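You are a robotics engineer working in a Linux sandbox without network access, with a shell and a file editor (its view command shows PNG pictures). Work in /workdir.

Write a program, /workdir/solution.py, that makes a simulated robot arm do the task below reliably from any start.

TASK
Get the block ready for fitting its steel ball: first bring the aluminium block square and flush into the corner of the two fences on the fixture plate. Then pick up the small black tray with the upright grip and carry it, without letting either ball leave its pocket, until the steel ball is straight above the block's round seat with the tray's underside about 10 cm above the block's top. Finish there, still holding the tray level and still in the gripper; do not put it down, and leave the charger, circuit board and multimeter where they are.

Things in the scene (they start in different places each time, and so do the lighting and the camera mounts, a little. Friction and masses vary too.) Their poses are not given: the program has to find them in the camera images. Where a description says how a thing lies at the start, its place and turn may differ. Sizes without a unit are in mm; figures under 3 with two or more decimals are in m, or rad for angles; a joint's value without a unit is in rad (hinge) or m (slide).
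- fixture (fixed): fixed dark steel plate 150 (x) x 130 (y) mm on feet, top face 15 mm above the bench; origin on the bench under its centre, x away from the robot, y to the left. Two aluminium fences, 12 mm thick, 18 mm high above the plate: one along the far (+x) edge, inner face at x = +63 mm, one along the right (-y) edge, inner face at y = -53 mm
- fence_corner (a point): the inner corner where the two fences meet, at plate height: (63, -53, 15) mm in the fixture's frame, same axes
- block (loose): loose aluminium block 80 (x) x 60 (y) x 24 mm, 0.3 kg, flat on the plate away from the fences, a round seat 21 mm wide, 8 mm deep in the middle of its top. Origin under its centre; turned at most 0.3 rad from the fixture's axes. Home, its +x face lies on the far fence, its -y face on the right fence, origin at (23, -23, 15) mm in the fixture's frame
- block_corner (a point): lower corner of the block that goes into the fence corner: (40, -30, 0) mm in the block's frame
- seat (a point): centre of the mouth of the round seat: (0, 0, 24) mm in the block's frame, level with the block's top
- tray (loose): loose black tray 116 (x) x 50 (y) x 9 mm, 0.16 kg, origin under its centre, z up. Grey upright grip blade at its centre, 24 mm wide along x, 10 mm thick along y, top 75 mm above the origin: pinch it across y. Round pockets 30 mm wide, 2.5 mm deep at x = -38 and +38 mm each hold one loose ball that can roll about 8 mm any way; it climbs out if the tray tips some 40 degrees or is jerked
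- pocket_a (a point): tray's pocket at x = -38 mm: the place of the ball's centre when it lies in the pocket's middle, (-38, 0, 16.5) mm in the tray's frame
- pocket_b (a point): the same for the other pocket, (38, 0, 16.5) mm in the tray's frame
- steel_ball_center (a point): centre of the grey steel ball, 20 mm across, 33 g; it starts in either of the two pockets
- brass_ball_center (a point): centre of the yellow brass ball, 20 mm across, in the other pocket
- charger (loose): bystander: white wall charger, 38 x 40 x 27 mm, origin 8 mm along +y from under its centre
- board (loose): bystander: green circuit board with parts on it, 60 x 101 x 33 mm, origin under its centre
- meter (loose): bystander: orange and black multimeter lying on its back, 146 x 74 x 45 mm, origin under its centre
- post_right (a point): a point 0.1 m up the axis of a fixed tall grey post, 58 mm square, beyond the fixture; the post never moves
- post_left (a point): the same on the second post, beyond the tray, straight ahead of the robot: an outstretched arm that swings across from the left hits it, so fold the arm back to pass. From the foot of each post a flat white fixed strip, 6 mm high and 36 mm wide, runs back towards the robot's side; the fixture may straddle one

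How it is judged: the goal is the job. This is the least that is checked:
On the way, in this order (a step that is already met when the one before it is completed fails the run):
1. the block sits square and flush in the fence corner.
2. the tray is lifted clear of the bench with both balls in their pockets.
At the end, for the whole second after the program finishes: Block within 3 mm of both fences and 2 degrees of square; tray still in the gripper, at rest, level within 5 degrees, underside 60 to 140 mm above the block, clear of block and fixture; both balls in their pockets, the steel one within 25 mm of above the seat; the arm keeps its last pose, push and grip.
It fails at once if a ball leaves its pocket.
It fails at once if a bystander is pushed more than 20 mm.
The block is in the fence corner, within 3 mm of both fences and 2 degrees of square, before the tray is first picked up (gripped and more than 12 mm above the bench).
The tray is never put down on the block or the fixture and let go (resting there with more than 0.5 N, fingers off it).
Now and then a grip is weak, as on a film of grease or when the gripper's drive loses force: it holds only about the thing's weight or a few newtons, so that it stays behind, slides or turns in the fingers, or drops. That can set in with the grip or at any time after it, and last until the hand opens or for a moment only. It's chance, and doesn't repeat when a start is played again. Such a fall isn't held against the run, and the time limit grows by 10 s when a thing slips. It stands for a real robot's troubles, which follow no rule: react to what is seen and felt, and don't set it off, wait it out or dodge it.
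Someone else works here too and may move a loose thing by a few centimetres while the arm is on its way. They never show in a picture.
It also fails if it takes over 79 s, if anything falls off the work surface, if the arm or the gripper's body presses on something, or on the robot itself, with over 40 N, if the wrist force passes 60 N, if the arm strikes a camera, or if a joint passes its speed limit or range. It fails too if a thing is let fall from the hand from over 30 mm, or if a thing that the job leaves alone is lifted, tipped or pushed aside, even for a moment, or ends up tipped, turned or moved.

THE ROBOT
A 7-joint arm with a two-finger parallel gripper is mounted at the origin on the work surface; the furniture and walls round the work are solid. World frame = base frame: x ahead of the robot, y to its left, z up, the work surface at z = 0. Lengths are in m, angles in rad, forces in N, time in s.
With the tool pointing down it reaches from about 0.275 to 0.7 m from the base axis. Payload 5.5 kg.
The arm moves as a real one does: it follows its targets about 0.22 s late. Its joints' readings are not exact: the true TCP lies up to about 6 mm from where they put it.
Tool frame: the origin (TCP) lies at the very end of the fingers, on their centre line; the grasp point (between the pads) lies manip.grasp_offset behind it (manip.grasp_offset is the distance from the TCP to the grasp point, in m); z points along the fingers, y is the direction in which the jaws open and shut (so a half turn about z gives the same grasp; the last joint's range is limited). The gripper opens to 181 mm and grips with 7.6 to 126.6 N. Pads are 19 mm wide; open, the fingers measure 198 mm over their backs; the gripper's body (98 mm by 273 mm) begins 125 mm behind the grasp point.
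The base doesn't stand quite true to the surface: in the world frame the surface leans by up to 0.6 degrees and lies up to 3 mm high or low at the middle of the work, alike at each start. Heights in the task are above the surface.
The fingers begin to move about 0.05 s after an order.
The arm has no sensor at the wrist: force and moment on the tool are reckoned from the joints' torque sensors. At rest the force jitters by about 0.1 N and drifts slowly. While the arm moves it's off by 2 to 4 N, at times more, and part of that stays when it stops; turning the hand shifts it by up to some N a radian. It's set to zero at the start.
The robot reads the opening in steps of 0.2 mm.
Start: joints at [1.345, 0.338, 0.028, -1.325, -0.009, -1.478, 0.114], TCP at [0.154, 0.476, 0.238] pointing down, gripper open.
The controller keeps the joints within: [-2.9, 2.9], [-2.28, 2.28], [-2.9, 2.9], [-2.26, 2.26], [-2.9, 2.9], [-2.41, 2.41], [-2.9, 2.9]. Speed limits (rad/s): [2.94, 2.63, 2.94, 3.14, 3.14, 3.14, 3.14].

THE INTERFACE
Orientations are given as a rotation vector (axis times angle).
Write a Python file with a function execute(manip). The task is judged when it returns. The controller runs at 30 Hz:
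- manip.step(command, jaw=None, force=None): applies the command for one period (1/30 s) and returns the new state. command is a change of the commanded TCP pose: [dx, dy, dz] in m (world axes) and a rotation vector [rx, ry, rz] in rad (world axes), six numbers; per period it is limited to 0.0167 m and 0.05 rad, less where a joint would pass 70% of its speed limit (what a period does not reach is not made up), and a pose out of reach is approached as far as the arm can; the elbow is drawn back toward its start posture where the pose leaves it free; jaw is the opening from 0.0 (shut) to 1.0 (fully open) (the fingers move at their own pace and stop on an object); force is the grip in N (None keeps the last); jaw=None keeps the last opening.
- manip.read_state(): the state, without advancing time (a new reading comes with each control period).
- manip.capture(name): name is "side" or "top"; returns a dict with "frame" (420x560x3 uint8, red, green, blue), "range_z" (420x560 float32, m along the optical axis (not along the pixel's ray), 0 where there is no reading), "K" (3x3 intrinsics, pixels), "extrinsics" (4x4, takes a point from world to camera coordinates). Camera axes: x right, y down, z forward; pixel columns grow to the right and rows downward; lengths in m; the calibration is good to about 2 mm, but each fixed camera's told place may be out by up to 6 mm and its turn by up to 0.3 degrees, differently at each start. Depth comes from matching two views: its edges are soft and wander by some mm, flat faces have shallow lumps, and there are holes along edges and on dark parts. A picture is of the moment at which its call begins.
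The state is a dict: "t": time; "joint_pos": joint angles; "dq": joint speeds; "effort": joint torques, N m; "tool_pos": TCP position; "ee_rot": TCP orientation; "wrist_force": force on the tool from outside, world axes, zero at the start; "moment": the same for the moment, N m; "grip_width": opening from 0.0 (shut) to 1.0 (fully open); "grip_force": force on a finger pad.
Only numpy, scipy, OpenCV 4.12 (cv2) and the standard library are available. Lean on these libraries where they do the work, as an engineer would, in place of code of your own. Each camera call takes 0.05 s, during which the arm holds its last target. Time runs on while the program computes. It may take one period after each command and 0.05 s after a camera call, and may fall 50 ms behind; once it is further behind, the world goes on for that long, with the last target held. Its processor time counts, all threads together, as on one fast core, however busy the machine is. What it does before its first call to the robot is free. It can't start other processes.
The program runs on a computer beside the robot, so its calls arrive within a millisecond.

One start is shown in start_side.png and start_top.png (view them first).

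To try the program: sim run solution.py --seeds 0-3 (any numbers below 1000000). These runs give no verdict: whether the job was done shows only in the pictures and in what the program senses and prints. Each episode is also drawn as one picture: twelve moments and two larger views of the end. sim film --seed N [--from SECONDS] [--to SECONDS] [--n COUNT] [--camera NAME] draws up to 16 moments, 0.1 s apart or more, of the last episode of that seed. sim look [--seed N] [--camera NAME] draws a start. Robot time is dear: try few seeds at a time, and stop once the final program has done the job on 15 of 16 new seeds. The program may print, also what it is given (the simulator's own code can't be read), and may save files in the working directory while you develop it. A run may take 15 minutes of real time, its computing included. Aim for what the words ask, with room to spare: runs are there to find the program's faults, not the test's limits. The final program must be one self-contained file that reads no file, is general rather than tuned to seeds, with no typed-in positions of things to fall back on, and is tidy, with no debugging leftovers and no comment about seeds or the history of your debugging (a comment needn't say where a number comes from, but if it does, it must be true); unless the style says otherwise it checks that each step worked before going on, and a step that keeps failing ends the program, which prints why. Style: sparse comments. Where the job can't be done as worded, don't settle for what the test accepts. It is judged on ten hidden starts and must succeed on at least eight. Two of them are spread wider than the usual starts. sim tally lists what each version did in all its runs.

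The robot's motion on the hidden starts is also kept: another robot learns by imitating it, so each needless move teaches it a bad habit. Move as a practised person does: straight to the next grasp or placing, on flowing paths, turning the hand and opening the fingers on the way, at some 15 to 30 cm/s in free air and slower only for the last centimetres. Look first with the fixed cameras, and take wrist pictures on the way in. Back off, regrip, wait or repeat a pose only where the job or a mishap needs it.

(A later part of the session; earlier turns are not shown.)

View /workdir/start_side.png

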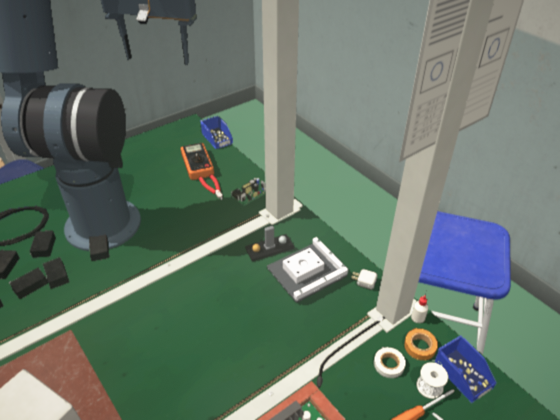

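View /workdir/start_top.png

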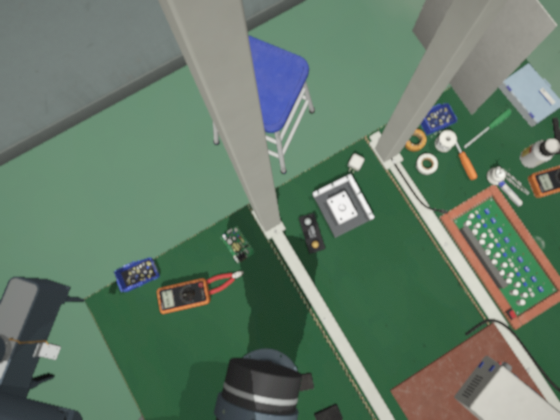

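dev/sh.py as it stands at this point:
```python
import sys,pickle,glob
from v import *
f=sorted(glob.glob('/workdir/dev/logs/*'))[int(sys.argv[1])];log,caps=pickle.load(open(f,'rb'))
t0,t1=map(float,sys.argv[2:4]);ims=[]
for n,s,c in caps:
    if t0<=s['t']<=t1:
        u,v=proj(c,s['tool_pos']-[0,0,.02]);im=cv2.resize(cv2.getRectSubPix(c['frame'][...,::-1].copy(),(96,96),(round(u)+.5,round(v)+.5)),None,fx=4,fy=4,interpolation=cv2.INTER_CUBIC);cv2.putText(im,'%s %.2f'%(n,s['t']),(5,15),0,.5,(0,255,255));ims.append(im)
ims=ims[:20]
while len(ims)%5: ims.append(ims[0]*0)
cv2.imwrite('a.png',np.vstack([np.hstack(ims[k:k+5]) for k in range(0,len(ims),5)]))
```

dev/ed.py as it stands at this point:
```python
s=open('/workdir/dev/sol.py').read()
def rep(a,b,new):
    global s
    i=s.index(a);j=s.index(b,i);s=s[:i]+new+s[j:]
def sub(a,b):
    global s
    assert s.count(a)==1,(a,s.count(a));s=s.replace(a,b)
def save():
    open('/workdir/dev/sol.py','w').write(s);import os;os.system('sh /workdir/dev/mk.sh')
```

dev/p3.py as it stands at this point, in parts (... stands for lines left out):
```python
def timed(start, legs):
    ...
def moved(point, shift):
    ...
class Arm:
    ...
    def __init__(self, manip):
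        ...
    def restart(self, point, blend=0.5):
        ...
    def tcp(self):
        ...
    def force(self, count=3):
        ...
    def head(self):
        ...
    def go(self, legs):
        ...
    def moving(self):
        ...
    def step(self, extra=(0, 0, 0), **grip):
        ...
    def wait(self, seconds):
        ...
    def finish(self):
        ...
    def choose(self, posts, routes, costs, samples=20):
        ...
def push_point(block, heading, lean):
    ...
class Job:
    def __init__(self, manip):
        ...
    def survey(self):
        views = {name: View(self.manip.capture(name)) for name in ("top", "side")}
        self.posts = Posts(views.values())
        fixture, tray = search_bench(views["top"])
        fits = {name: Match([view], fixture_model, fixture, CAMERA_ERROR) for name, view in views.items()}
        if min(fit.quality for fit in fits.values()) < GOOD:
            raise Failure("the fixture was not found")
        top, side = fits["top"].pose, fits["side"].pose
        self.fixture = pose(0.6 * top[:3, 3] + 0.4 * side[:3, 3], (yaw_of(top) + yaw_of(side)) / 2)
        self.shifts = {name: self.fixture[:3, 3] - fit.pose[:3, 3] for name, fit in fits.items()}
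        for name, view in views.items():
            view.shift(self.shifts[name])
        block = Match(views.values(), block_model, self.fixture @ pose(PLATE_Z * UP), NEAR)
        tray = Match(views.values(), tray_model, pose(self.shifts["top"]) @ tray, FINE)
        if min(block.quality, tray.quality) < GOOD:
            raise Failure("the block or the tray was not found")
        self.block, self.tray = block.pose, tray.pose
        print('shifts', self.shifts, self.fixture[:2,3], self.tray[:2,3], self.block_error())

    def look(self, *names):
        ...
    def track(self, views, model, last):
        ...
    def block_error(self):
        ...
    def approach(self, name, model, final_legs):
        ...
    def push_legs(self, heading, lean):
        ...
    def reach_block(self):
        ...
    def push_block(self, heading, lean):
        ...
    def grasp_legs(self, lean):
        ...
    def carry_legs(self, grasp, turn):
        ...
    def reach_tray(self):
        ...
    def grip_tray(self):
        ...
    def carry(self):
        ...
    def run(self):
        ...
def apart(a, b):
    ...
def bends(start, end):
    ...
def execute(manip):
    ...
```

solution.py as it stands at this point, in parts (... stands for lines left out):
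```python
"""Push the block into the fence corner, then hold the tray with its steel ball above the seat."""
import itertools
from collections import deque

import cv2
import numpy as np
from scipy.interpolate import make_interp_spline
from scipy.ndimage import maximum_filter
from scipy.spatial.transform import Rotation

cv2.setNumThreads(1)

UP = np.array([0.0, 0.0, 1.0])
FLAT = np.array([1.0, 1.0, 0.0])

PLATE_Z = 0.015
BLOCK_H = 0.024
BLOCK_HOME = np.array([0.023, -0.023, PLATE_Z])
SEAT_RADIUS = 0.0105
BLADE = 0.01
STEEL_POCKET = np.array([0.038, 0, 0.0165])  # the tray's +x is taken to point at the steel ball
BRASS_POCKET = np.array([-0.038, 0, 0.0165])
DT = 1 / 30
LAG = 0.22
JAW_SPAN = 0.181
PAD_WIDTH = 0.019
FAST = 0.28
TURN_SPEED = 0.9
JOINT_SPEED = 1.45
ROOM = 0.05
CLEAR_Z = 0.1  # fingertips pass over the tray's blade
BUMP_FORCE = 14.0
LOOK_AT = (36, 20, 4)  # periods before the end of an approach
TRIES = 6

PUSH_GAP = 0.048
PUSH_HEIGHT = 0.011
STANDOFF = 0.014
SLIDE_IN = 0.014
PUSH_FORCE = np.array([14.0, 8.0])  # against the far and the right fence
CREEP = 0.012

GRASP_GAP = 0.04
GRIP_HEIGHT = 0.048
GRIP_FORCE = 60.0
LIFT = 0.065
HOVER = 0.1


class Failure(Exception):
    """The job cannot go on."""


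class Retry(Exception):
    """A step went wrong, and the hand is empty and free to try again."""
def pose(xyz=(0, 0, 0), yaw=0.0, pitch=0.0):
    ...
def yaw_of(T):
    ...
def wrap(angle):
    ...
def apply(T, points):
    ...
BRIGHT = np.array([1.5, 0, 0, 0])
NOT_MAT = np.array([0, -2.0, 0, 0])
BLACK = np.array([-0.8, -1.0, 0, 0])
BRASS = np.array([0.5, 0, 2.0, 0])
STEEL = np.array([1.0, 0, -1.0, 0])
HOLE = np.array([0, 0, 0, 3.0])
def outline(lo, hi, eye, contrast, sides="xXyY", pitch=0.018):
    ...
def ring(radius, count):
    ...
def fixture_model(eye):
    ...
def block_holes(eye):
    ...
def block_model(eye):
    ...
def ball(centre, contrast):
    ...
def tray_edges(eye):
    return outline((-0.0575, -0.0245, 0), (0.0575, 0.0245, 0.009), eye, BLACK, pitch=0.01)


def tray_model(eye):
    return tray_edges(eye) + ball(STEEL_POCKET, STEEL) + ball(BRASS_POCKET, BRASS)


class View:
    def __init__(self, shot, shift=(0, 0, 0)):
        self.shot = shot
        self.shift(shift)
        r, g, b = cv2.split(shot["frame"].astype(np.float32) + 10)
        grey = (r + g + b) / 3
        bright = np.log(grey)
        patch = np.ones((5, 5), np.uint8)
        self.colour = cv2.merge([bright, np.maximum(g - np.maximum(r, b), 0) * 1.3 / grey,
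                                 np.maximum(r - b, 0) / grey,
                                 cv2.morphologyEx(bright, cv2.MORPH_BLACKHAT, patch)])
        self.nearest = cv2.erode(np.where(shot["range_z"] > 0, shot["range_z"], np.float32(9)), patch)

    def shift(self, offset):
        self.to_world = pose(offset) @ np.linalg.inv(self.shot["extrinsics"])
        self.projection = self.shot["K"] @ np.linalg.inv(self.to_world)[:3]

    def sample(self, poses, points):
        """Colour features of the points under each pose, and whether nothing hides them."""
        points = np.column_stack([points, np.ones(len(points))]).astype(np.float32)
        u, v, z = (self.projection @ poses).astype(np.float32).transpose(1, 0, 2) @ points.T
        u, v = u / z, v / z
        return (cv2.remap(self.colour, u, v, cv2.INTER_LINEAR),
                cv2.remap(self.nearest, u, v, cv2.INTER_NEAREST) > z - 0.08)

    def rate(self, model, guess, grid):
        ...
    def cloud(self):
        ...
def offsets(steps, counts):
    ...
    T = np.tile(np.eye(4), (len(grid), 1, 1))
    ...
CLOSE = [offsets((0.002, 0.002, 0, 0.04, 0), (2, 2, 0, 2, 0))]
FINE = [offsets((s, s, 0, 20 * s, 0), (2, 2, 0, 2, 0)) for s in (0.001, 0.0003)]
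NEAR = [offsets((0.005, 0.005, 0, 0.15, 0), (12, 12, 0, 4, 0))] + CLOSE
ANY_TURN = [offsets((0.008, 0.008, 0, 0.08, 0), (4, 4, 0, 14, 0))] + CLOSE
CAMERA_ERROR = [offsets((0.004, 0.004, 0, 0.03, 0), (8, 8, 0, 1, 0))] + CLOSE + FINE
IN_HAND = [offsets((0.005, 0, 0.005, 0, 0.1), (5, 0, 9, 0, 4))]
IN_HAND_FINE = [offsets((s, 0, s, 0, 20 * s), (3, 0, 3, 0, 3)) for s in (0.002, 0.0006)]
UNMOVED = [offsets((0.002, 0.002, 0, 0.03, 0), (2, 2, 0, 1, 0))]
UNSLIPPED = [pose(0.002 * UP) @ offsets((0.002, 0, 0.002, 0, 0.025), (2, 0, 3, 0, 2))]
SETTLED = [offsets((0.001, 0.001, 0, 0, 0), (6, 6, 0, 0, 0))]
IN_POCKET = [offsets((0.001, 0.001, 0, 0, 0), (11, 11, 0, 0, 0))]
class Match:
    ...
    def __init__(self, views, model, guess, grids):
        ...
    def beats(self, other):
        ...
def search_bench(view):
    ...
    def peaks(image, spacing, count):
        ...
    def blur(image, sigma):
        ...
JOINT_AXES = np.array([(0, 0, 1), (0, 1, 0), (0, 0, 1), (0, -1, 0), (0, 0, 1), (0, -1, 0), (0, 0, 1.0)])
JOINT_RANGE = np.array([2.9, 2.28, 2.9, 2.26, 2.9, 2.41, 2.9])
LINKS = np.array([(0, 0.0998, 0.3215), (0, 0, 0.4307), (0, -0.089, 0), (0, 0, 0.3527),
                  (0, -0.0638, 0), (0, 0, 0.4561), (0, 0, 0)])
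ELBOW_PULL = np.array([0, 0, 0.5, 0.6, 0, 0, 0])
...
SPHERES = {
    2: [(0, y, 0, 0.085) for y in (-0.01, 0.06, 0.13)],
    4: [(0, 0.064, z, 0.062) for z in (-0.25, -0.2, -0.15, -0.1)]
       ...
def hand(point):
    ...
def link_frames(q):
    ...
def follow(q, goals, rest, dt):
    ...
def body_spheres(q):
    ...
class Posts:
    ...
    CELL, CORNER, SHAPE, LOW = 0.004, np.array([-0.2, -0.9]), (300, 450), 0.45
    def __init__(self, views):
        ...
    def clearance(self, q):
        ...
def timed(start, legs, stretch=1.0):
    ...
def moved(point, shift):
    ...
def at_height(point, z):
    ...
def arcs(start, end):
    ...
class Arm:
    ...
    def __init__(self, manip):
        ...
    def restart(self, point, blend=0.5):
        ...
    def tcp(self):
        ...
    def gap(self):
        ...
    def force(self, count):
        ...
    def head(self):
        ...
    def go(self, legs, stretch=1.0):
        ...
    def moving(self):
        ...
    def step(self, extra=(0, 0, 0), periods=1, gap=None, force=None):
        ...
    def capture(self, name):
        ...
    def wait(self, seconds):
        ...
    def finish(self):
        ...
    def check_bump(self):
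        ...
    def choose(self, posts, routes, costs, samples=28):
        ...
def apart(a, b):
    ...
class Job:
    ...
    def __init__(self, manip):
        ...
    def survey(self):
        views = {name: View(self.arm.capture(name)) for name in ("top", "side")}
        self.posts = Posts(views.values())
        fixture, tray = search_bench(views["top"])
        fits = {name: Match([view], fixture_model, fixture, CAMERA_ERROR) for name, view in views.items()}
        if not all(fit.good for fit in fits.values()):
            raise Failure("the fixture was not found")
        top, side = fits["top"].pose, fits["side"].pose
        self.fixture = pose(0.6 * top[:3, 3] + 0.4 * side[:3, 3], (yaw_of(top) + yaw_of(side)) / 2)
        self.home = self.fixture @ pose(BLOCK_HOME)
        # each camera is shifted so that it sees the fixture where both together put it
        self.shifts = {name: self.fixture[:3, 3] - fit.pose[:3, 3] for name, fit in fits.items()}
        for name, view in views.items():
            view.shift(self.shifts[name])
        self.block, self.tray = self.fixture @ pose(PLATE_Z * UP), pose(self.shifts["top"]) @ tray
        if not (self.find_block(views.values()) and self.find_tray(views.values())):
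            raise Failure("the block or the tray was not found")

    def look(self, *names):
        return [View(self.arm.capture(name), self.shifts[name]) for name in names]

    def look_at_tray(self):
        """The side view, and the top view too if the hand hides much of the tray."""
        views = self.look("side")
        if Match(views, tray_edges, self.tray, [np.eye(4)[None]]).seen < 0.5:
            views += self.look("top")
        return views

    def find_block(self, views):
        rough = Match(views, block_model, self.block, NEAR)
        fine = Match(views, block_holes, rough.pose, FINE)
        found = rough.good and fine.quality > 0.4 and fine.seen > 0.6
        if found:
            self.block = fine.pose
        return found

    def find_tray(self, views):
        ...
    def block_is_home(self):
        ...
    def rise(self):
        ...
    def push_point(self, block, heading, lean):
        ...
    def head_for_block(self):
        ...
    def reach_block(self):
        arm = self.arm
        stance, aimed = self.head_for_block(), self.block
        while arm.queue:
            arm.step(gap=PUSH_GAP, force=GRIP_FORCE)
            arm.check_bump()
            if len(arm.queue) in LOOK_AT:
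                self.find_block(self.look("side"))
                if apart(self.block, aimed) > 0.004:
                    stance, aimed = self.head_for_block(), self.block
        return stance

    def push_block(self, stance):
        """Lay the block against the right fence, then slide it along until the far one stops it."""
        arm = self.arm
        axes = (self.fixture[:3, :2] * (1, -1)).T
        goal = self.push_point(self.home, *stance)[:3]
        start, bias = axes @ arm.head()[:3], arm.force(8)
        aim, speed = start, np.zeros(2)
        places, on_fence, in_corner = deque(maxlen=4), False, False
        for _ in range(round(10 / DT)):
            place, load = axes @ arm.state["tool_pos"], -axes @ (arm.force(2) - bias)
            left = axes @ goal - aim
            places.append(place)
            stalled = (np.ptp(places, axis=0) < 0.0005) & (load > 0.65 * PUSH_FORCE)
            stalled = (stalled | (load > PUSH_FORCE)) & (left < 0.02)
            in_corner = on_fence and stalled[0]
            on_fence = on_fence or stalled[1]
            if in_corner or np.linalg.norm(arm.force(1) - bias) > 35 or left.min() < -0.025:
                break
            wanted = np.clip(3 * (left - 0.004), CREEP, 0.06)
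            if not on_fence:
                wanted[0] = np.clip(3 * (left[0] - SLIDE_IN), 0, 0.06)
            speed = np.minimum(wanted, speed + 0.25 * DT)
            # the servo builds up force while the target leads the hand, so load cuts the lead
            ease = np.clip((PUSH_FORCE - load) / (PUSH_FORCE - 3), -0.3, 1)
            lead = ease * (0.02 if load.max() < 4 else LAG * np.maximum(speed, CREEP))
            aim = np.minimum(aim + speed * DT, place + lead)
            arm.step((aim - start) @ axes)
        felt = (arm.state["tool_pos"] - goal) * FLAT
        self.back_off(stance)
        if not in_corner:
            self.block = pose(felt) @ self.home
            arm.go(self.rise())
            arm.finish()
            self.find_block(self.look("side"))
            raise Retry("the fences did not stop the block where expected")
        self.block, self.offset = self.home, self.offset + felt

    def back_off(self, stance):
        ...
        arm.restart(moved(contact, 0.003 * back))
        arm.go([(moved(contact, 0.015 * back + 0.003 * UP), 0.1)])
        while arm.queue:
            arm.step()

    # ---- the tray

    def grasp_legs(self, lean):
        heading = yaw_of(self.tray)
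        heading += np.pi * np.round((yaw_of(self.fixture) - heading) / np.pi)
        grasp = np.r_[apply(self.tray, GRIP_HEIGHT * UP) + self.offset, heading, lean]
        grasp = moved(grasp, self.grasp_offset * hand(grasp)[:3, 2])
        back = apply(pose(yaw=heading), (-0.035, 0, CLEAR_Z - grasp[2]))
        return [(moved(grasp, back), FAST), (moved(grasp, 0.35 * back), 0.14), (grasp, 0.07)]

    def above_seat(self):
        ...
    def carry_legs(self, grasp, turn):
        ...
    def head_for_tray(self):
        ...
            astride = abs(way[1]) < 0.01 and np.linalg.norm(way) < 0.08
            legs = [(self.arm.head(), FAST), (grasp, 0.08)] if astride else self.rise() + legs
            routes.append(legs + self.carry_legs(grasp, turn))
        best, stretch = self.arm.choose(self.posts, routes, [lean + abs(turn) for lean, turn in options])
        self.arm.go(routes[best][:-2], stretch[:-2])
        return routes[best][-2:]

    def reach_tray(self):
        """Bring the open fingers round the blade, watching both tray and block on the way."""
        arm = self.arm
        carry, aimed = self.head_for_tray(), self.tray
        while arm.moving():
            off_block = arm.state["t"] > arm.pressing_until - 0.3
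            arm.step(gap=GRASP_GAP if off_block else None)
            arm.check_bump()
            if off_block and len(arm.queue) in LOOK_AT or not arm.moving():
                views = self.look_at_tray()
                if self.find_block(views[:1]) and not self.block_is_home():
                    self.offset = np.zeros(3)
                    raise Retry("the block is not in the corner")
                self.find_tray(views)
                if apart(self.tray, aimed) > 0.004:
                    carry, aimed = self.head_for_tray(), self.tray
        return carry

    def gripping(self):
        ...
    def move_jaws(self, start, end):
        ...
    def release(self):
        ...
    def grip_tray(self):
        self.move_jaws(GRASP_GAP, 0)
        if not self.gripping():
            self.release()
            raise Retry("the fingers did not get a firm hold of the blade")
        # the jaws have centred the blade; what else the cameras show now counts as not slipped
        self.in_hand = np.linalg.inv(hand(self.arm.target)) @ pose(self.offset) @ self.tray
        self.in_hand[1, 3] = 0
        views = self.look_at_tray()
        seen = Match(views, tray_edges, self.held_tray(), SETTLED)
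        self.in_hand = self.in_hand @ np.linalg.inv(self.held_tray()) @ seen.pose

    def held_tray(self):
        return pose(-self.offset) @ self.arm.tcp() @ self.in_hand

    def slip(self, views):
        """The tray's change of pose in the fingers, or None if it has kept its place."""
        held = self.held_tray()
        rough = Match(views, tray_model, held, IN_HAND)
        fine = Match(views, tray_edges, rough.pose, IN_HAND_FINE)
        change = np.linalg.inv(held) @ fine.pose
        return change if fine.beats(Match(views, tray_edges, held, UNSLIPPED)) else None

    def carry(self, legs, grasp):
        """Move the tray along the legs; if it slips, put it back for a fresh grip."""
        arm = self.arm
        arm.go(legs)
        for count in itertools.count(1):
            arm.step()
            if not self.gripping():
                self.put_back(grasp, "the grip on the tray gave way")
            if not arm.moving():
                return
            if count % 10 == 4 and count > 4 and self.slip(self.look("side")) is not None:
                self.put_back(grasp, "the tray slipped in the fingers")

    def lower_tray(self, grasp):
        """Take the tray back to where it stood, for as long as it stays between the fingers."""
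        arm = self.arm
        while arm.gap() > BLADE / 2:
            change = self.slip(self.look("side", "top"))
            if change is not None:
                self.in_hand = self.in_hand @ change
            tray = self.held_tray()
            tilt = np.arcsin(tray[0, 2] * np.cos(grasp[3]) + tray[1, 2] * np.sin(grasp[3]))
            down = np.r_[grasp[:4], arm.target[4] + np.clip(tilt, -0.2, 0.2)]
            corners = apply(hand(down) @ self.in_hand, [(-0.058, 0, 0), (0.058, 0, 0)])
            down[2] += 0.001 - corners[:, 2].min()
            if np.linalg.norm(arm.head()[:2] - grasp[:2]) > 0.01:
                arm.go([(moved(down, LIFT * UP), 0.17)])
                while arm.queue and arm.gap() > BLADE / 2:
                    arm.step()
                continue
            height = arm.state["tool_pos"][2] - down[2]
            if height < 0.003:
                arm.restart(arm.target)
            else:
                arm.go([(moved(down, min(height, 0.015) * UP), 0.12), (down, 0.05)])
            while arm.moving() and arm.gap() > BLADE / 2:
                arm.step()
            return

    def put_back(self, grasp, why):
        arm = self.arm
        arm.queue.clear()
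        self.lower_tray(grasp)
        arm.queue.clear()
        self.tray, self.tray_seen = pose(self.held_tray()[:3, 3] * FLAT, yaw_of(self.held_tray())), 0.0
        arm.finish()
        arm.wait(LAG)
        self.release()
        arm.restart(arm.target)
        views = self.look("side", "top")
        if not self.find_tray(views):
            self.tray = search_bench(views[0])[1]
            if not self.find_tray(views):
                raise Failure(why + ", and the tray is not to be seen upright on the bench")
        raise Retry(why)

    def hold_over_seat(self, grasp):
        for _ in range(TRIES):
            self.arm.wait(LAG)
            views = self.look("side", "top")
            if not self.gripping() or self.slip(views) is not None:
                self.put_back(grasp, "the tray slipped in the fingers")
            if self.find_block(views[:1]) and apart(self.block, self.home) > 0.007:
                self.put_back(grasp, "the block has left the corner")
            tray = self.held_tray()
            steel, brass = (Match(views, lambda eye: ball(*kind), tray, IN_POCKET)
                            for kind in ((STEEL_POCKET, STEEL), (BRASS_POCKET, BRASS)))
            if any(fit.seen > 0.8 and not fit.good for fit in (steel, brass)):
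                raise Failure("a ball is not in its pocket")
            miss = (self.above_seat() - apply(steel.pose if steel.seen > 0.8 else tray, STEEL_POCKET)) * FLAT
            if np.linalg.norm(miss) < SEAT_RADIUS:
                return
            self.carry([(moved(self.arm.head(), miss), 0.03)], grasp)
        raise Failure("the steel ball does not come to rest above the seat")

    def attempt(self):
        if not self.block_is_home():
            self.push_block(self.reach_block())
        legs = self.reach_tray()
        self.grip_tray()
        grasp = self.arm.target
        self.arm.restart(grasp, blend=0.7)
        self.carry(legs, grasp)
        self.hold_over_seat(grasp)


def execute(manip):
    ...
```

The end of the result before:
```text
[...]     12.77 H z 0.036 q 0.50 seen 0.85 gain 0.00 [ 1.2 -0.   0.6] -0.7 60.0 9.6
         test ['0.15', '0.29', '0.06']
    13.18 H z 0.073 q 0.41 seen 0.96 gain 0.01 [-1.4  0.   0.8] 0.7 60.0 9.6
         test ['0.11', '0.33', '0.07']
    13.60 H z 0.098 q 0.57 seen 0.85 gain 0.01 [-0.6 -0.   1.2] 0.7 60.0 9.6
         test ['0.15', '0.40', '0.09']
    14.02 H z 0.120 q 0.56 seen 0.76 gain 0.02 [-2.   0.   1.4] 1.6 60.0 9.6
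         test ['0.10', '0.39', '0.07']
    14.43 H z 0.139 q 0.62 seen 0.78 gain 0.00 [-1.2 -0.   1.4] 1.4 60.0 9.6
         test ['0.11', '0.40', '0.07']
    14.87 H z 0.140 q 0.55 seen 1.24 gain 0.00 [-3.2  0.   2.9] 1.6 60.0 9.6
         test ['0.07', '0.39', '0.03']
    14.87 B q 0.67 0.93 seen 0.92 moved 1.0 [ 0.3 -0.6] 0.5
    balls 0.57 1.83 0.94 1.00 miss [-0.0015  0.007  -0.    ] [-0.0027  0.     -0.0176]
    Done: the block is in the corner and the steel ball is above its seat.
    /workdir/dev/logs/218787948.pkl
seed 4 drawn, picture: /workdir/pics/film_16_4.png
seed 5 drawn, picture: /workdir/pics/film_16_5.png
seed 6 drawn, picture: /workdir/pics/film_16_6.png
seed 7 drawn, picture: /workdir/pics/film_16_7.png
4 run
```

```bash
cd /workdir/dev; ls logs; python3 sh.py -1 9 20; cat > t6.py <<'E'
import sys,pickle,glob;sys.path.insert(0,'..')
from solution import *
D={'218790029':((-.0027,.0032),(.0115,.0034)),'218781310':((.0007,-.0017),(.0077,.0025)),'218779284':((-.0018,-.0048),(.004,-.0008)),'218787948':((.0038,-.0012),(.0056,.0017))}
ims=[]
for k,(sh,fe) in D.items():
    log,caps=pickle.load(open('logs/%s.pkl'%k,'rb'))
    c0=dict(caps[0][2]);c0['range_z']=c0['range_z'].astype('f');f=Match([View(c0)],fixture_model,search_bench(View(c0))[0],FINE).pose;off=(f[:3,:2]*(1,-1))@fe
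    r=[]
    for n,s,c in caps[3:5]:
        c['range_z']=c['range_z'].astype('f');v=View(c,(*sh,0));T=pose(s['tool_pos']-off);T[:3,:3]=Rotation.from_rotvec(s['ee_rot']).as_matrix()
        pr=lambda p:(lambda q:q[:,:2]/q[:,2:])(np.c_[apply(T,p),np.ones(len(p))]@v.projection.T)
        u=pr([(0,0,0)])[0].round().astype(int)-24;im=cv2.resize(c['frame'][u[1]:u[1]+48,u[0]:u[0]+48,::-1],None,fx=9,fy=9,interpolation=cv2.INTER_CUBIC)
        for g in(1,-1): cv2.polylines(im,[((pr([(x,g*y,0) for x,y in((-.0095,.024),(.0095,.024),(.0095,.0325),(-.0095,.0325))])-u+.5)*9).astype(int)],True,(0,0,255))
        r.append(im)
    ims.append(np.vstack(r))
cv2.imwrite('b.png',np.hstack(ims))
E
python3 t6.py
```

View /workdir/dev/a.png

View /workdir/dev/b.png

```text
218779284.pkl
218781310.pkl
218787948.pkl
218790029.pkl
```

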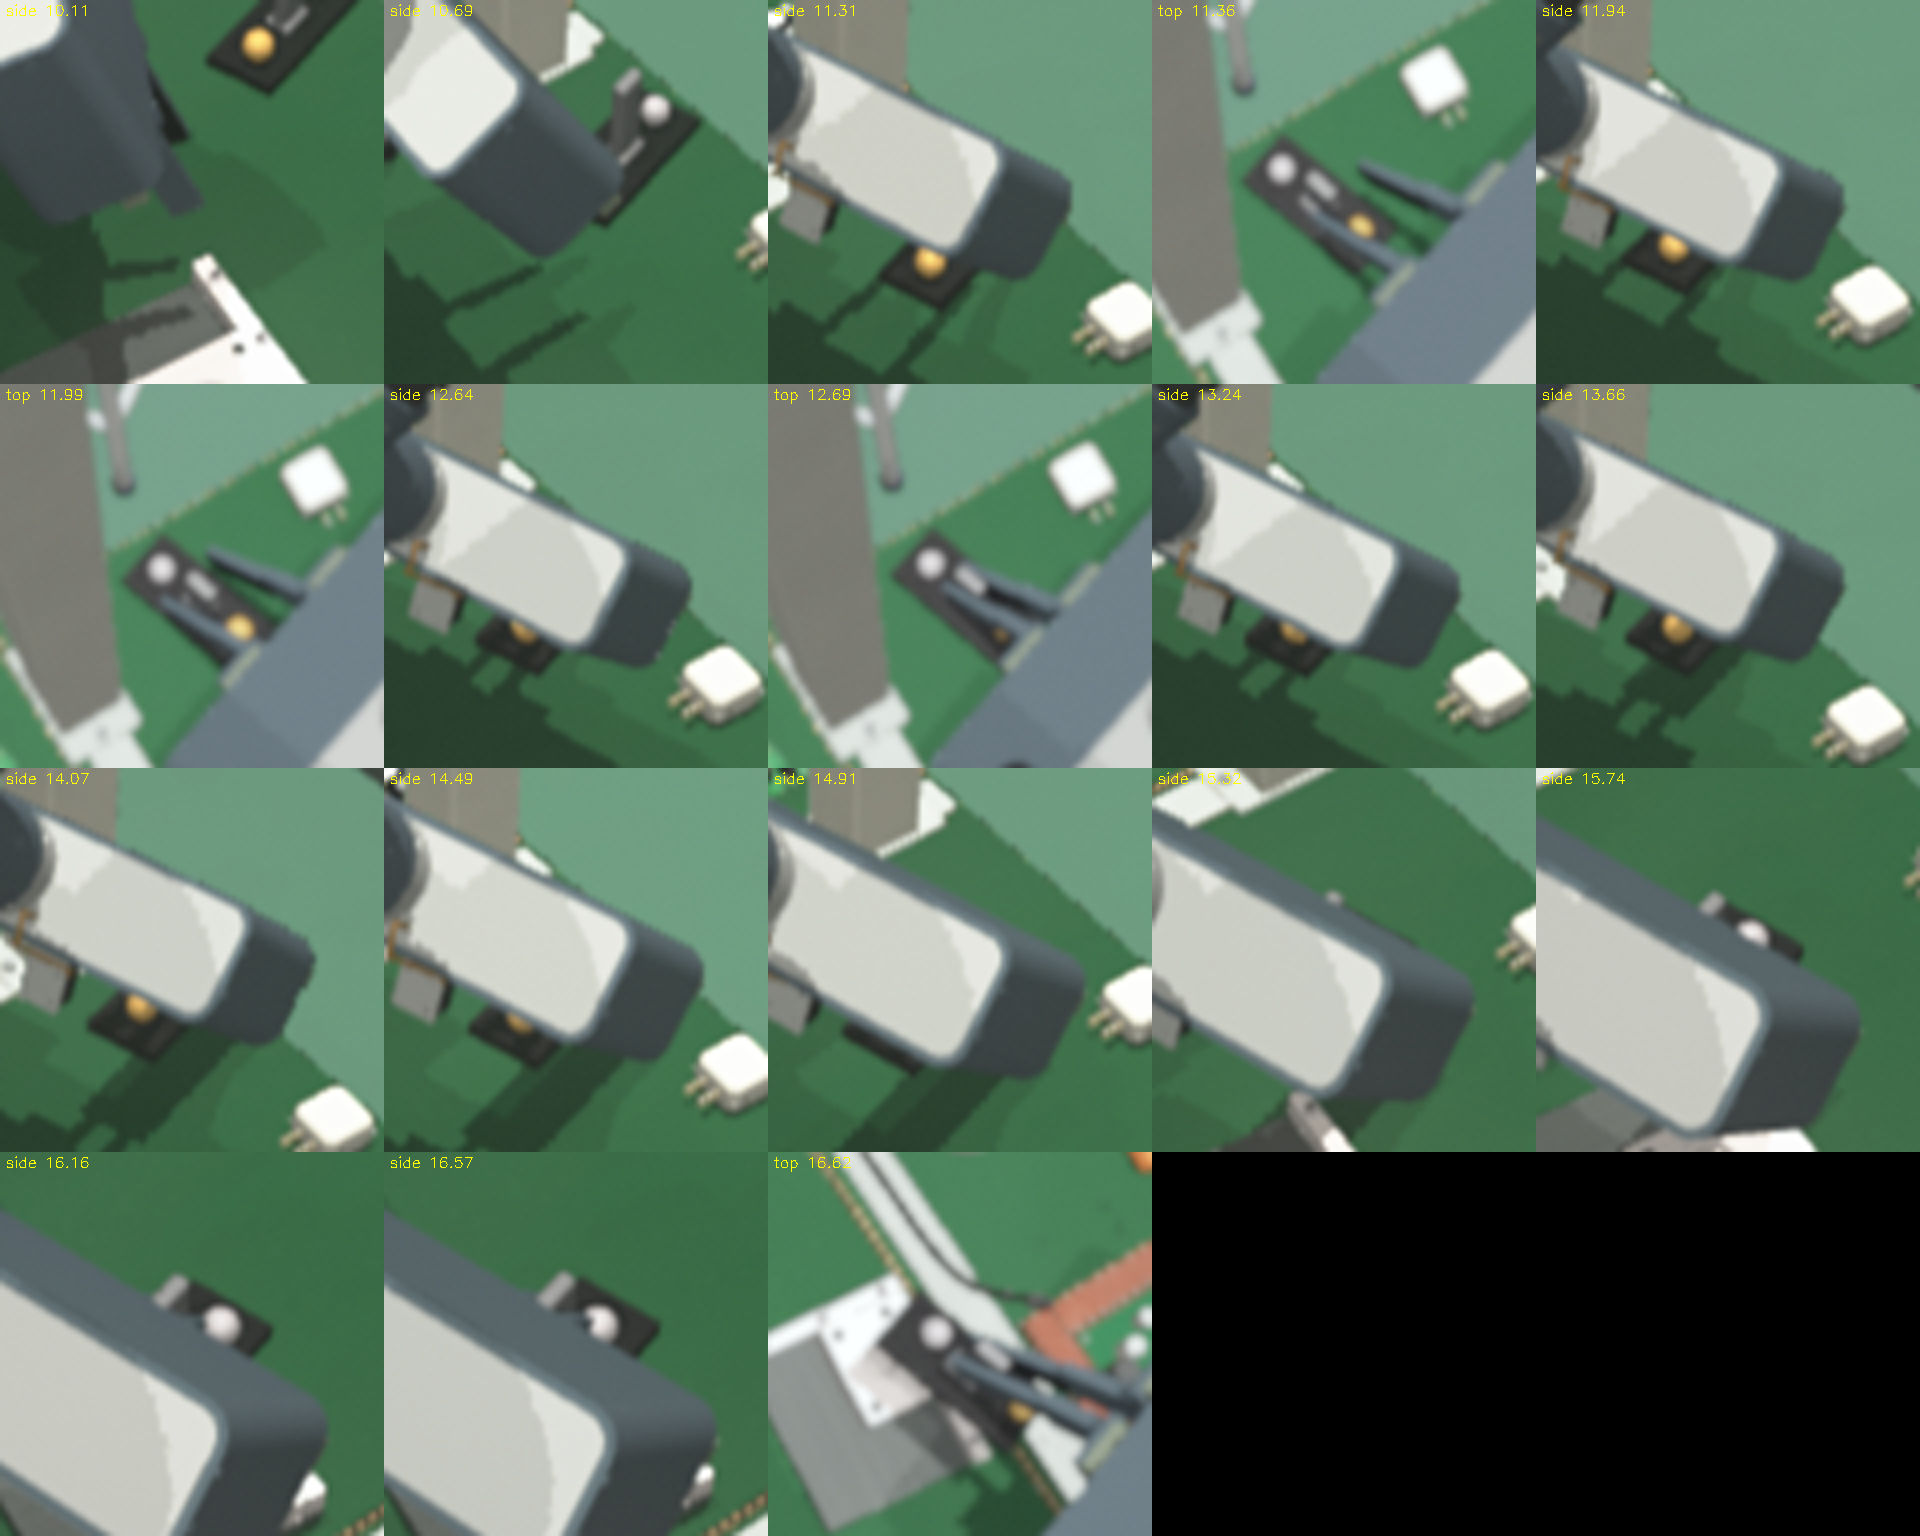

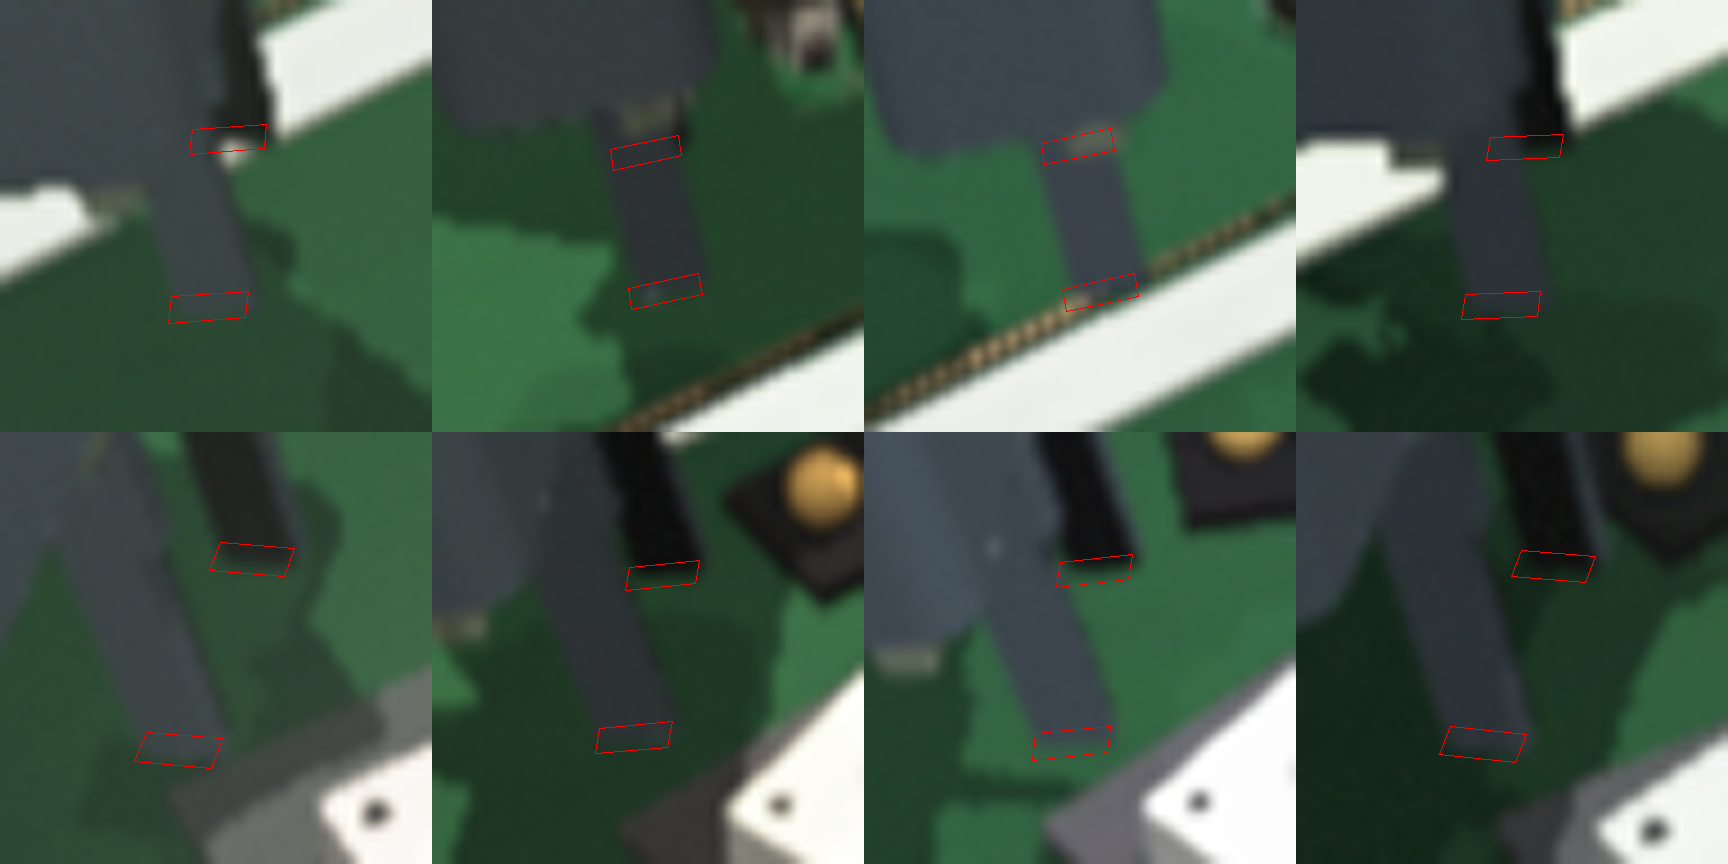

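```bash
cd /workdir/dev; python3 - <<'E'
from ed import *
sub("PUSH_HEIGHT = 0.011","PUSH_HEIGHT = 0.009")
sub("HOVER = 0.1\n","HOVER = 0.1\nROLL = 0.005  # the balls roll on as the tray stops\n")
sub('''    return outline((-0.0575, -0.0245, 0), (0.0575, 0.0245, 0.009), eye, BLACK, pitch=0.01)
''','''    blade_top = (-0.012, -0.005, 0.075), (0.012, 0.005, 0.075)
    return (outline((-0.0575, -0.0245, 0), (0.0575, 0.0245, 0.009), eye, BLACK, pitch=0.01)
            + outline(*blade_top, eye, BRIGHT, "xX", 0.003) + outline(*blade_top, eye, BRIGHT, "yY", 0.012))
''')
sub('''    def __init__(self, shot, shift=(0, 0, 0)):
        self.shot = shot
        self.shift(shift)
''','''    def __init__(self, shot):
        self.shot = shot
        self.to_world = np.linalg.inv(shot["extrinsics"])
''')
rep("    def shift(self, offset)","    def sample",'''    def moved(self, T):
        view = copy.copy(self)
        view.to_world = T @ self.to_world
        return view

''')
sub('''        u, v, z = (self.projection @ poses)''','''        projection = self.shot["K"] @ np.linalg.inv(self.to_world)[:3]
        u, v, z = (projection @ poses)''')
sub("import itertools\n","import copy\nimport itertools\n")
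rep("        self.shifts = {name","        print('shifts'",'''        self.shifts = {name: pose(self.fixture[:3, 3] - fit.pose[:3, 3]) for name, fit in fits.items()}
        views = [view.moved(self.shifts[name]) for name, view in views.items()]
        self.block, self.tray = self.fixture @ pose(PLATE_Z * UP), self.shifts["top"] @ tray
        if not (self.find_block(views) and self.find_tray(views)):
            raise Failure("the block or the tray was not found")
''')
sub("print('shifts', self.shifts,","print('shifts', self.shifts['top'][:2,3],")
rep("    def look(self","    def find_block",'''    def look(self, name):
        return View(self.arm.capture(name)).moved(self.shifts[name])

    def look_held(self, name):
        """A view in the frame that the held tray has as long as it does not slip."""
        return self.look(name).moved(np.linalg.inv(self.held_tray()))

    @staticmethod
    def tray_views(look, tray):
        """The side view, and the top view too if the hand hides much of the tray."""
        side = look("side")
        hidden = Match([side], tray_edges, tray, [HERE[None]]).seen < 0.5
        return [side, look("top")] if hidden else [side]

''')
sub("FLAT = np.array([1.0, 1.0, 0.0])\n","FLAT = np.array([1.0, 1.0, 0.0])\nHERE = np.eye(4)\n")
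sub("found = rough.good and fine.quality > 0.4 and fine.seen > 0.6","found = rough.quality > 0.35 and fine.quality > 0.45 and fine.seen > 0.65")
s_=None
import ed
ed.s=ed.s.replace('self.find_block(self.look("side"))','self.find_block([self.look("side")])')
sub("self.look_at_tray()\n                if","self.tray_views(self.look, self.tray)\n                if")
rep("    def grasp_legs","    def reach_tray",'''    def grasp_legs(self, lean, skew):
        heading = yaw_of(self.tray)
        heading += skew + np.pi * np.round((yaw_of(self.fixture) - heading) / np.pi)
        grasp = np.r_[apply(self.tray, GRIP_HEIGHT * UP) + self.offset, heading, lean]
        grasp = moved(grasp, self.grasp_offset * hand(grasp)[:3, 2])
        back = apply(pose(yaw=heading), (-0.035, 0, CLEAR_Z - grasp[2]))
        return [(moved(grasp, back), FAST), (moved(grasp, 0.35 * back), 0.14), (grasp, 0.07)]

    def tray_in_hand(self, grasp):
        """The tray's pose in the hand once the jaws have squared and centred the blade."""
        yaw = grasp[3] + np.pi * np.round((yaw_of(self.tray) - grasp[3]) / np.pi)
        T = np.linalg.inv(hand(grasp)) @ pose(self.tray[:3, 3] + self.offset, yaw)
        T[1, 3] = 0
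        return T

    def above_seat(self):
        return apply(self.home, (BLOCK_H + HOVER) * UP)

    def carry_legs(self, grasp, turn):
        end = grasp + (0, 0, 0, turn, 0)
        pocket = apply(hand(end) @ self.tray_in_hand(grasp), STEEL_POCKET * FLAT)
        way = self.above_seat() + self.offset - pocket
        way -= ROLL * way * FLAT / np.linalg.norm(way * FLAT)
        return [(moved(grasp, LIFT * UP), 0.1), (moved(end, way), 0.17)]

    def head_for_tray(self):
        """Lean the hand back to clear the posts; as a last resort take the blade askew."""
        leans = (0.25, 0.4, 0.52, 0.64, 0.76, 0.88)
        options = [*itertools.product(leans, [0], (0, -0.35, 0.35)),
                   *itertools.product(leans[2:], (0.2, 0.4), [0])]
        routes, costs = [], []
        for lean, skew, turn in options:
            legs = self.grasp_legs(lean, skew)
            grasp = legs[-1][0]
            way = apply(pose(yaw=-grasp[3]), (self.arm.head() - grasp)[:3])
            astride = abs(way[1]) < 0.01 and np.linalg.norm(way) < 0.08
            legs = [(self.arm.head(), FAST), (grasp, 0.08)] if astride else self.rise() + legs
            routes.append(legs + self.carry_legs(grasp, turn))
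            costs.append(lean + abs(turn) + (3 + 3 * skew if skew else 0))
        best, stretch = self.arm.choose(self.posts, routes, costs)
        self.arm.go(routes[best][:-2], stretch[:-2])
        return routes[best][-2:]

''')
rep("        # the jaws have centred","    def held_tray",'''        self.in_hand = self.tray_in_hand(self.arm.target)
        seen = Match(self.tray_views(self.look_held, HERE), tray_edges, HERE, SETTLED)
        print('grip', seen.pose[:3,3]*1e3, seen.quality, seen.seen)  #D
        self.in_hand = self.in_hand @ seen.pose

''')
rep("    def slip(self","    def carry(",'''    @staticmethod
    def slip(views):
        """The tray's change of pose in the fingers, or None if it has kept its place."""
        fit = Match(views, tray_edges, Match(views, tray_model, HERE, IN_HAND).pose, IN_HAND_FINE)
        print('   H q %.2f seen %.2f gain %.2f'%(fit.quality, fit.seen, fit.merit-Match(views, tray_edges, HERE, UNSLIPPED).merit), (fit.pose[:3,3]*1e3).round(1), np.degrees(fit.pose[0,2]).round(1), ['%.2f'%(fit.merit-Match(views, tray_edges, D, UNSLIPPED).merit) for D in (pose(.01*UP),pose(.02*UP),pose(.048*UP,0,.15)@pose(-.048*UP))])  #D
        return fit.pose if fit.beats(Match(views, tray_edges, HERE, UNSLIPPED)) else None

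''')
sub('''            if count % 10 == 4 and count > 4 and self.slip(self.look("side")) is not None:''','''            if count > 10 and count % 10 == 6 and self.slip(self.tray_views(self.look_held, HERE)) is not None:''')
sub('''self.slip(self.look("side", "top"))''','''self.slip([self.look_held("side"), self.look_held("top")])''')
sub('''        views = self.look("side", "top")
        if not self.find_tray''','''        views = [self.look("side"), self.look("top")]
        if not self.find_tray''')
rep("    def hold_over_seat","    def attempt",'''    def hold_over_seat(self, grasp):
        for _ in range(TRIES):
            self.arm.wait(LAG)
            views = [self.look_held("side"), self.look_held("top")]
            if not self.gripping() or self.slip(views) is not None:
                self.put_back(grasp, "the tray slipped in the fingers")
            tray = self.held_tray()
            holes = Match([views[0].moved(tray)], block_holes, self.home, UNMOVED)
            if holes.seen > 0.7 and not holes.good:
                self.put_back(grasp, "the block has left the corner")
            steel = Match(views, lambda eye: ball(STEEL_POCKET, STEEL), HERE, IN_POCKET)
            brass = Match(views, lambda eye: ball(BRASS_POCKET, BRASS), HERE, IN_POCKET)
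            if any(fit.seen > 0.8 and not fit.good for fit in (steel, brass)):
                raise Failure("a ball is not in its pocket")
            centre = apply(tray @ steel.pose if steel.seen > 0.8 else tray, STEEL_POCKET)
            miss = (self.above_seat() - centre) * FLAT
            print('holes %.2f %.2f balls %.2f %.2f %.2f %.2f'%(holes.quality,holes.seen,steel.quality, steel.seen, brass.quality, brass.seen), 'miss', miss, tray[2,3])  #D
            if np.linalg.norm(miss) < SEAT_RADIUS:
                return
            self.carry([(moved(self.arm.head(), miss), 0.03)], grasp)
        raise Failure("the steel ball does not come to rest above the seat")

''')
save()
E
cat > replay.py <<'E'
import sys,pickle,glob,importlib;sys.path.insert(0,'.')
import sol;from sol import *
np.set_printoptions(precision=4,suppress=True,linewidth=200)
def tcp(s):
    T=pose(s['tool_pos']);T[:3,:3]=Rotation.from_rotvec(s['ee_rot']).as_matrix();return T
D={'218790029':(.0115,.0034),'218781310':(.0077,.0025),'218779284':(.004,-.0008),'218787948':(.0056,.0017)}
for k,fe in D.items():
    log,caps=pickle.load(open('logs/%s.pkl'%k,'rb'))
    for c in caps:c[2]['range_z']=c[2]['range_z'].astype('f')
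    class M:
        grasp_offset=.0115;i=0
        def read_state(s):return caps[s.i][1]
        def capture(s,n):s.i+=1;return caps[s.i-1][2]
    j=Job(M());j.offset=(j.fixture[:3,:2]*(1,-1))@fe
    cs=[c for c in caps if c[1]['grip_force']>40];gs=[];
    for c in cs:
        if c[0]=='side':gs.append([c])
        else: gs[-1].append(c)
    T=tcp(cs[0][1]);j.in_hand=j.tray_in_hand(np.r_[T[:3,3],np.arctan2(T[1,0],T[0,0]),np.arcsin(T[2,0])])
    V=lambda g:[View(c).moved(np.linalg.inv(pose(-j.offset)@tcp(s)@j.in_hand)@j.shifts[n]) for n,s,c in g]
    m=Match(V(gs[0]),tray_edges,HERE,SETTLED);print(m.pose[:3,3]);j.in_hand=j.in_hand@m.pose
    for g in gs[1:]: j.slip(V(g))
E
python3 replay.py; sed -i 's/^P=Posts/P=Posts/' fake.py;  OMP_NUM_THREADS=1 python3 fake.py > f.txt; wc -l f.txt; for k in "18 -r" 5 16; do sort -n -k$k f.txt | head -3;echo; done
```

```text
0.05 B q 0.56 0.68 seen 2.00 moved 10.8 [-33.3  21.3] 0.5
0.05 T q 0.51 0.45 seen 2.00 gain 0.00 [0.7 1.7] 0.0
shifts [ 0.0018 -0.0021] [ 0.4165 -0.4062] [ 0.5372 -0.1092]
[ 0.    -0.004  0.   ]
   H q 0.46 seen 0.27 gain 0.01 [-4.4  0.  -7.3] 11.2 ['0.01', '0.15', '0.00']
   H q 0.38 seen 0.27 gain -0.00 [-1.3  0.  19.6] -21.3 ['0.01', '0.11', '0.00']
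   H q 0.43 seen 0.32 gain 0.01 [-2.6  0.  -3.4] 7.5 ['0.02', '0.15', '0.00']
   H q 0.50 seen 0.23 gain 0.01 [-0.7  0.  15. ] -13.8 ['0.02', '0.13', '0.01']
   H q 0.46 seen 0.25 gain 0.03 [-3.5  0.  13.7] -6.4 ['0.03', '0.10', '0.04']
   H q 0.27 seen 0.16 gain 0.04 [-28.   0.  13.] 21.3 ['0.04', '0.07', '0.02']
   H q 0.54 seen 0.14 gain -0.02 [-15.1   0.    3.6] 12.7 ['0.01', '0.13', '0.00']
   H q 0.58 seen 0.30 gain 0.01 [-1.2  0.   3.2] 0.7 ['0.03', '0.21', '0.10']
   H q 0.37 seen 1.32 gain 0.00 [ 1.2  0.  -2. ] -0.7 ['0.10', '0.28', '0.12']
0.05 B q 0.52 0.63 seen 2.00 moved 30.3 [-38.  35.] 12.7
0.05 T q 0.47 0.40 seen 2.00 gain 0.00 [0.  1.3] 0.0
shifts [-0.0004  0.0011] [ 0.4463 -0.2604] [ 0.4473 -0.111 ]
[-0.001  0.001  0.   ]
   H q 0.62 seen 0.59 gain 0.00 [ 0.6  0.  -0.6] 0.0 ['0.24', '0.34', '0.12']
   H q 0.60 seen 0.61 gain 0.01 [ 0.2  0.  -1.4] -0.7 ['0.27', '0.35', '0.14']
   H q 0.59 seen 0.66 gain 0.00 [ 0.6  0.  -0.6] -0.7 ['0.24', '0.40', '0.14']
   H q 0.71 seen 0.59 gain 0.00 [-0.6  0.   0. ] 0.7 ['0.26', '0.42', '0.11']
   H q 0.64 seen 0.61 gain 0.01 [-1.2  0.   0. ] 0.7 ['0.26', '0.38', '0.10']
   H q 0.54 seen 1.11 gain 0.00 [-0.8  0.  -1.2] 0.0 ['0.19', '0.32', '0.13']
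0.05 B q 0.57 0.66 seen 2.00 moved 27.7 [-41.1  33.6] 7.8
0.05 T q 0.48 0.42 seen 2.00 gain -0.00 [ 0.6 -1.3] -0.8
shifts [0.0012 0.0032] [ 0.4295 -0.3094] [ 0.4338 -0.1612]
[0.001 0.002 0.   ]
   H q 0.57 seen 0.80 gain 0.01 [-0.6  0.  -0.6] 0.0 ['0.31', '0.35', '0.17']
   H q 0.43 seen 0.84 gain 0.01 [ 0.   0.  -0.8] 0.9 ['0.21', '0.21', '0.09']
   H q 0.51 seen 0.89 gain 0.01 [-0.8  0.   0. ] 0.0 ['0.23', '0.29', '0.12']
   H q 0.49 seen 0.93 gain 0.01 [-0.6  0.  -0.6] 3.7 ['0.25', '0.25', '0.06']
   H q 0.56 seen 0.86 gain 0.01 [-3.2  0.   0. ] 0.7 ['0.30', '0.37', '0.12']
   H q 0.54 seen 1.02 gain 0.00 [-3.6  0.   0. ] 1.4 ['0.27', '0.35', '0.11']
0.05 B q 0.56 0.71 seen 2.00 moved 31.2 [-40.1  35.4] 11.6
0.05 T q 0.50 0.45 seen 2.00 gain -0.00 [0.  0.7] -1.5
shifts [-0.0025  0.0008] [ 0.4888 -0.398 ] [ 0.4812 -0.2247]
[ 0.001 -0.002  0.   ]
   H q 0.45 seen 0.64 gain 0.01 [ 1.8  0.  -1.5] 0.2 ['0.16', '0.26', '0.03']
   H q 0.38 seen 0.70 gain 0.00 [1.2 0.  0. ] -0.7 ['0.14', '0.23', '0.04']
   H q 0.39 seen 0.82 gain 0.01 [-1.2  0.   0. ] 1.4 ['0.12', '0.26', '0.06']
   H q 0.51 seen 0.75 gain 0.00 [0.6 0.  0. ] 0.7 ['0.15', '0.31', '0.07']
   H q 0.57 seen 0.66 gain 0.02 [-1.8  0.   0.7] 1.6 ['0.12', '0.31', '0.06']
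   H q 0.56 seen 0.66 gain 0.01 [-0.6  0.   0.6] 1.6 ['0.12', '0.31', '0.05']
   H q 0.50 seen 1.16 gain 0.01 [-2.8  0.   2. ] 1.6 ['0.08', '0.37', '0.04']
104 f.txt
98 T 6.5 cl  50 v 0.47 lim 0.24 q6 -0.70 | T 3.1 cl  34 v 0.48 lim 0.18 q6 -0.65 | T 2.4 cl  37 v 0.14 lim 0.18 q6 -0.86 push -0.55 0.20 lean 0.88 turn 0.00
78 T 6.0 cl  58 v 0.44 lim 0.25 q6 -0.71 | T 3.1 cl  24 v 0.48 lim 0.06 q6 -0.60 | T 2.6 cl  24 v 0.15 lim 0.08 q6 -0.81 push -0.79 0.20 lean 0.88 turn 0.00
76 T 6.5 cl  60 v 0.45 lim 0.27 q6 -0.75 | T 2.9 cl  40 v 0.48 lim 0.15 q6 -0.68 | T 2.6 cl  40 v 0.14 lim 0.17 q6 -0.84 push -0.79 0.20 lean 0.88 turn 0.00

47 T 6.3 cl  35 v 0.44 lim 0.25 q6 -0.72 | T 2.6 cl  39 v 0.47 lim 0.37 q6 -0.75 | T 2.2 cl  56 v 0.16 lim 0.37 q6 -0.75 push -0.79 0.20 lean 0.52 turn 0.00
89 T 6.2 cl  35 v 0.52 lim 0.19 q6 -0.44 | T 2.3 cl  50 v 0.39 lim 0.38 q6 -0.49 | T 2.6 cl  45 v 0.19 lim 0.38 q6 -0.80 push -0.55 0.40 lean 0.25 turn -0.35
2 T 6.4 cl  36 v 0.43 lim 0.25 q6 -0.70 | T 2.4 cl  48 v 0.45 lim 0.30 q6 -0.61 | T 2.2 cl  45 v 0.18 lim 0.30 q6 -0.61 push -0.79 0.20 lean 0.40 turn 0.00

107 T 6.3 cl  47 v 0.43 lim 0.25 q6 -0.83 | T 2.6 cl  21 v 0.46 lim 0.10 q6 -0.51 | T 2.8 cl  21 v 0.18 lim 0.11 q6 -0.52 push -0.79 0.20 lean 0.64 turn 0.00
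78 T 6.0 cl  58 v 0.44 lim 0.25 q6 -0.71 | T 3.1 cl  24 v 0.48 lim 0.06 q6 -0.60 | T 2.6 cl  24 v 0.15 lim 0.08 q6 -0.81 push -0.79 0.20 lean 0.88 turn 0.00
41 T 6.3 cl  57 v 0.45 lim 0.22 q6 -0.73 | T 2.3 cl  27 v 0.42 lim 0.14 q6 -0.45 | T 2.3 cl  27 v 0.14 lim 0.14 q6 -0.45 push -0.79 0.20 lean 0.52 turn 0.00
```

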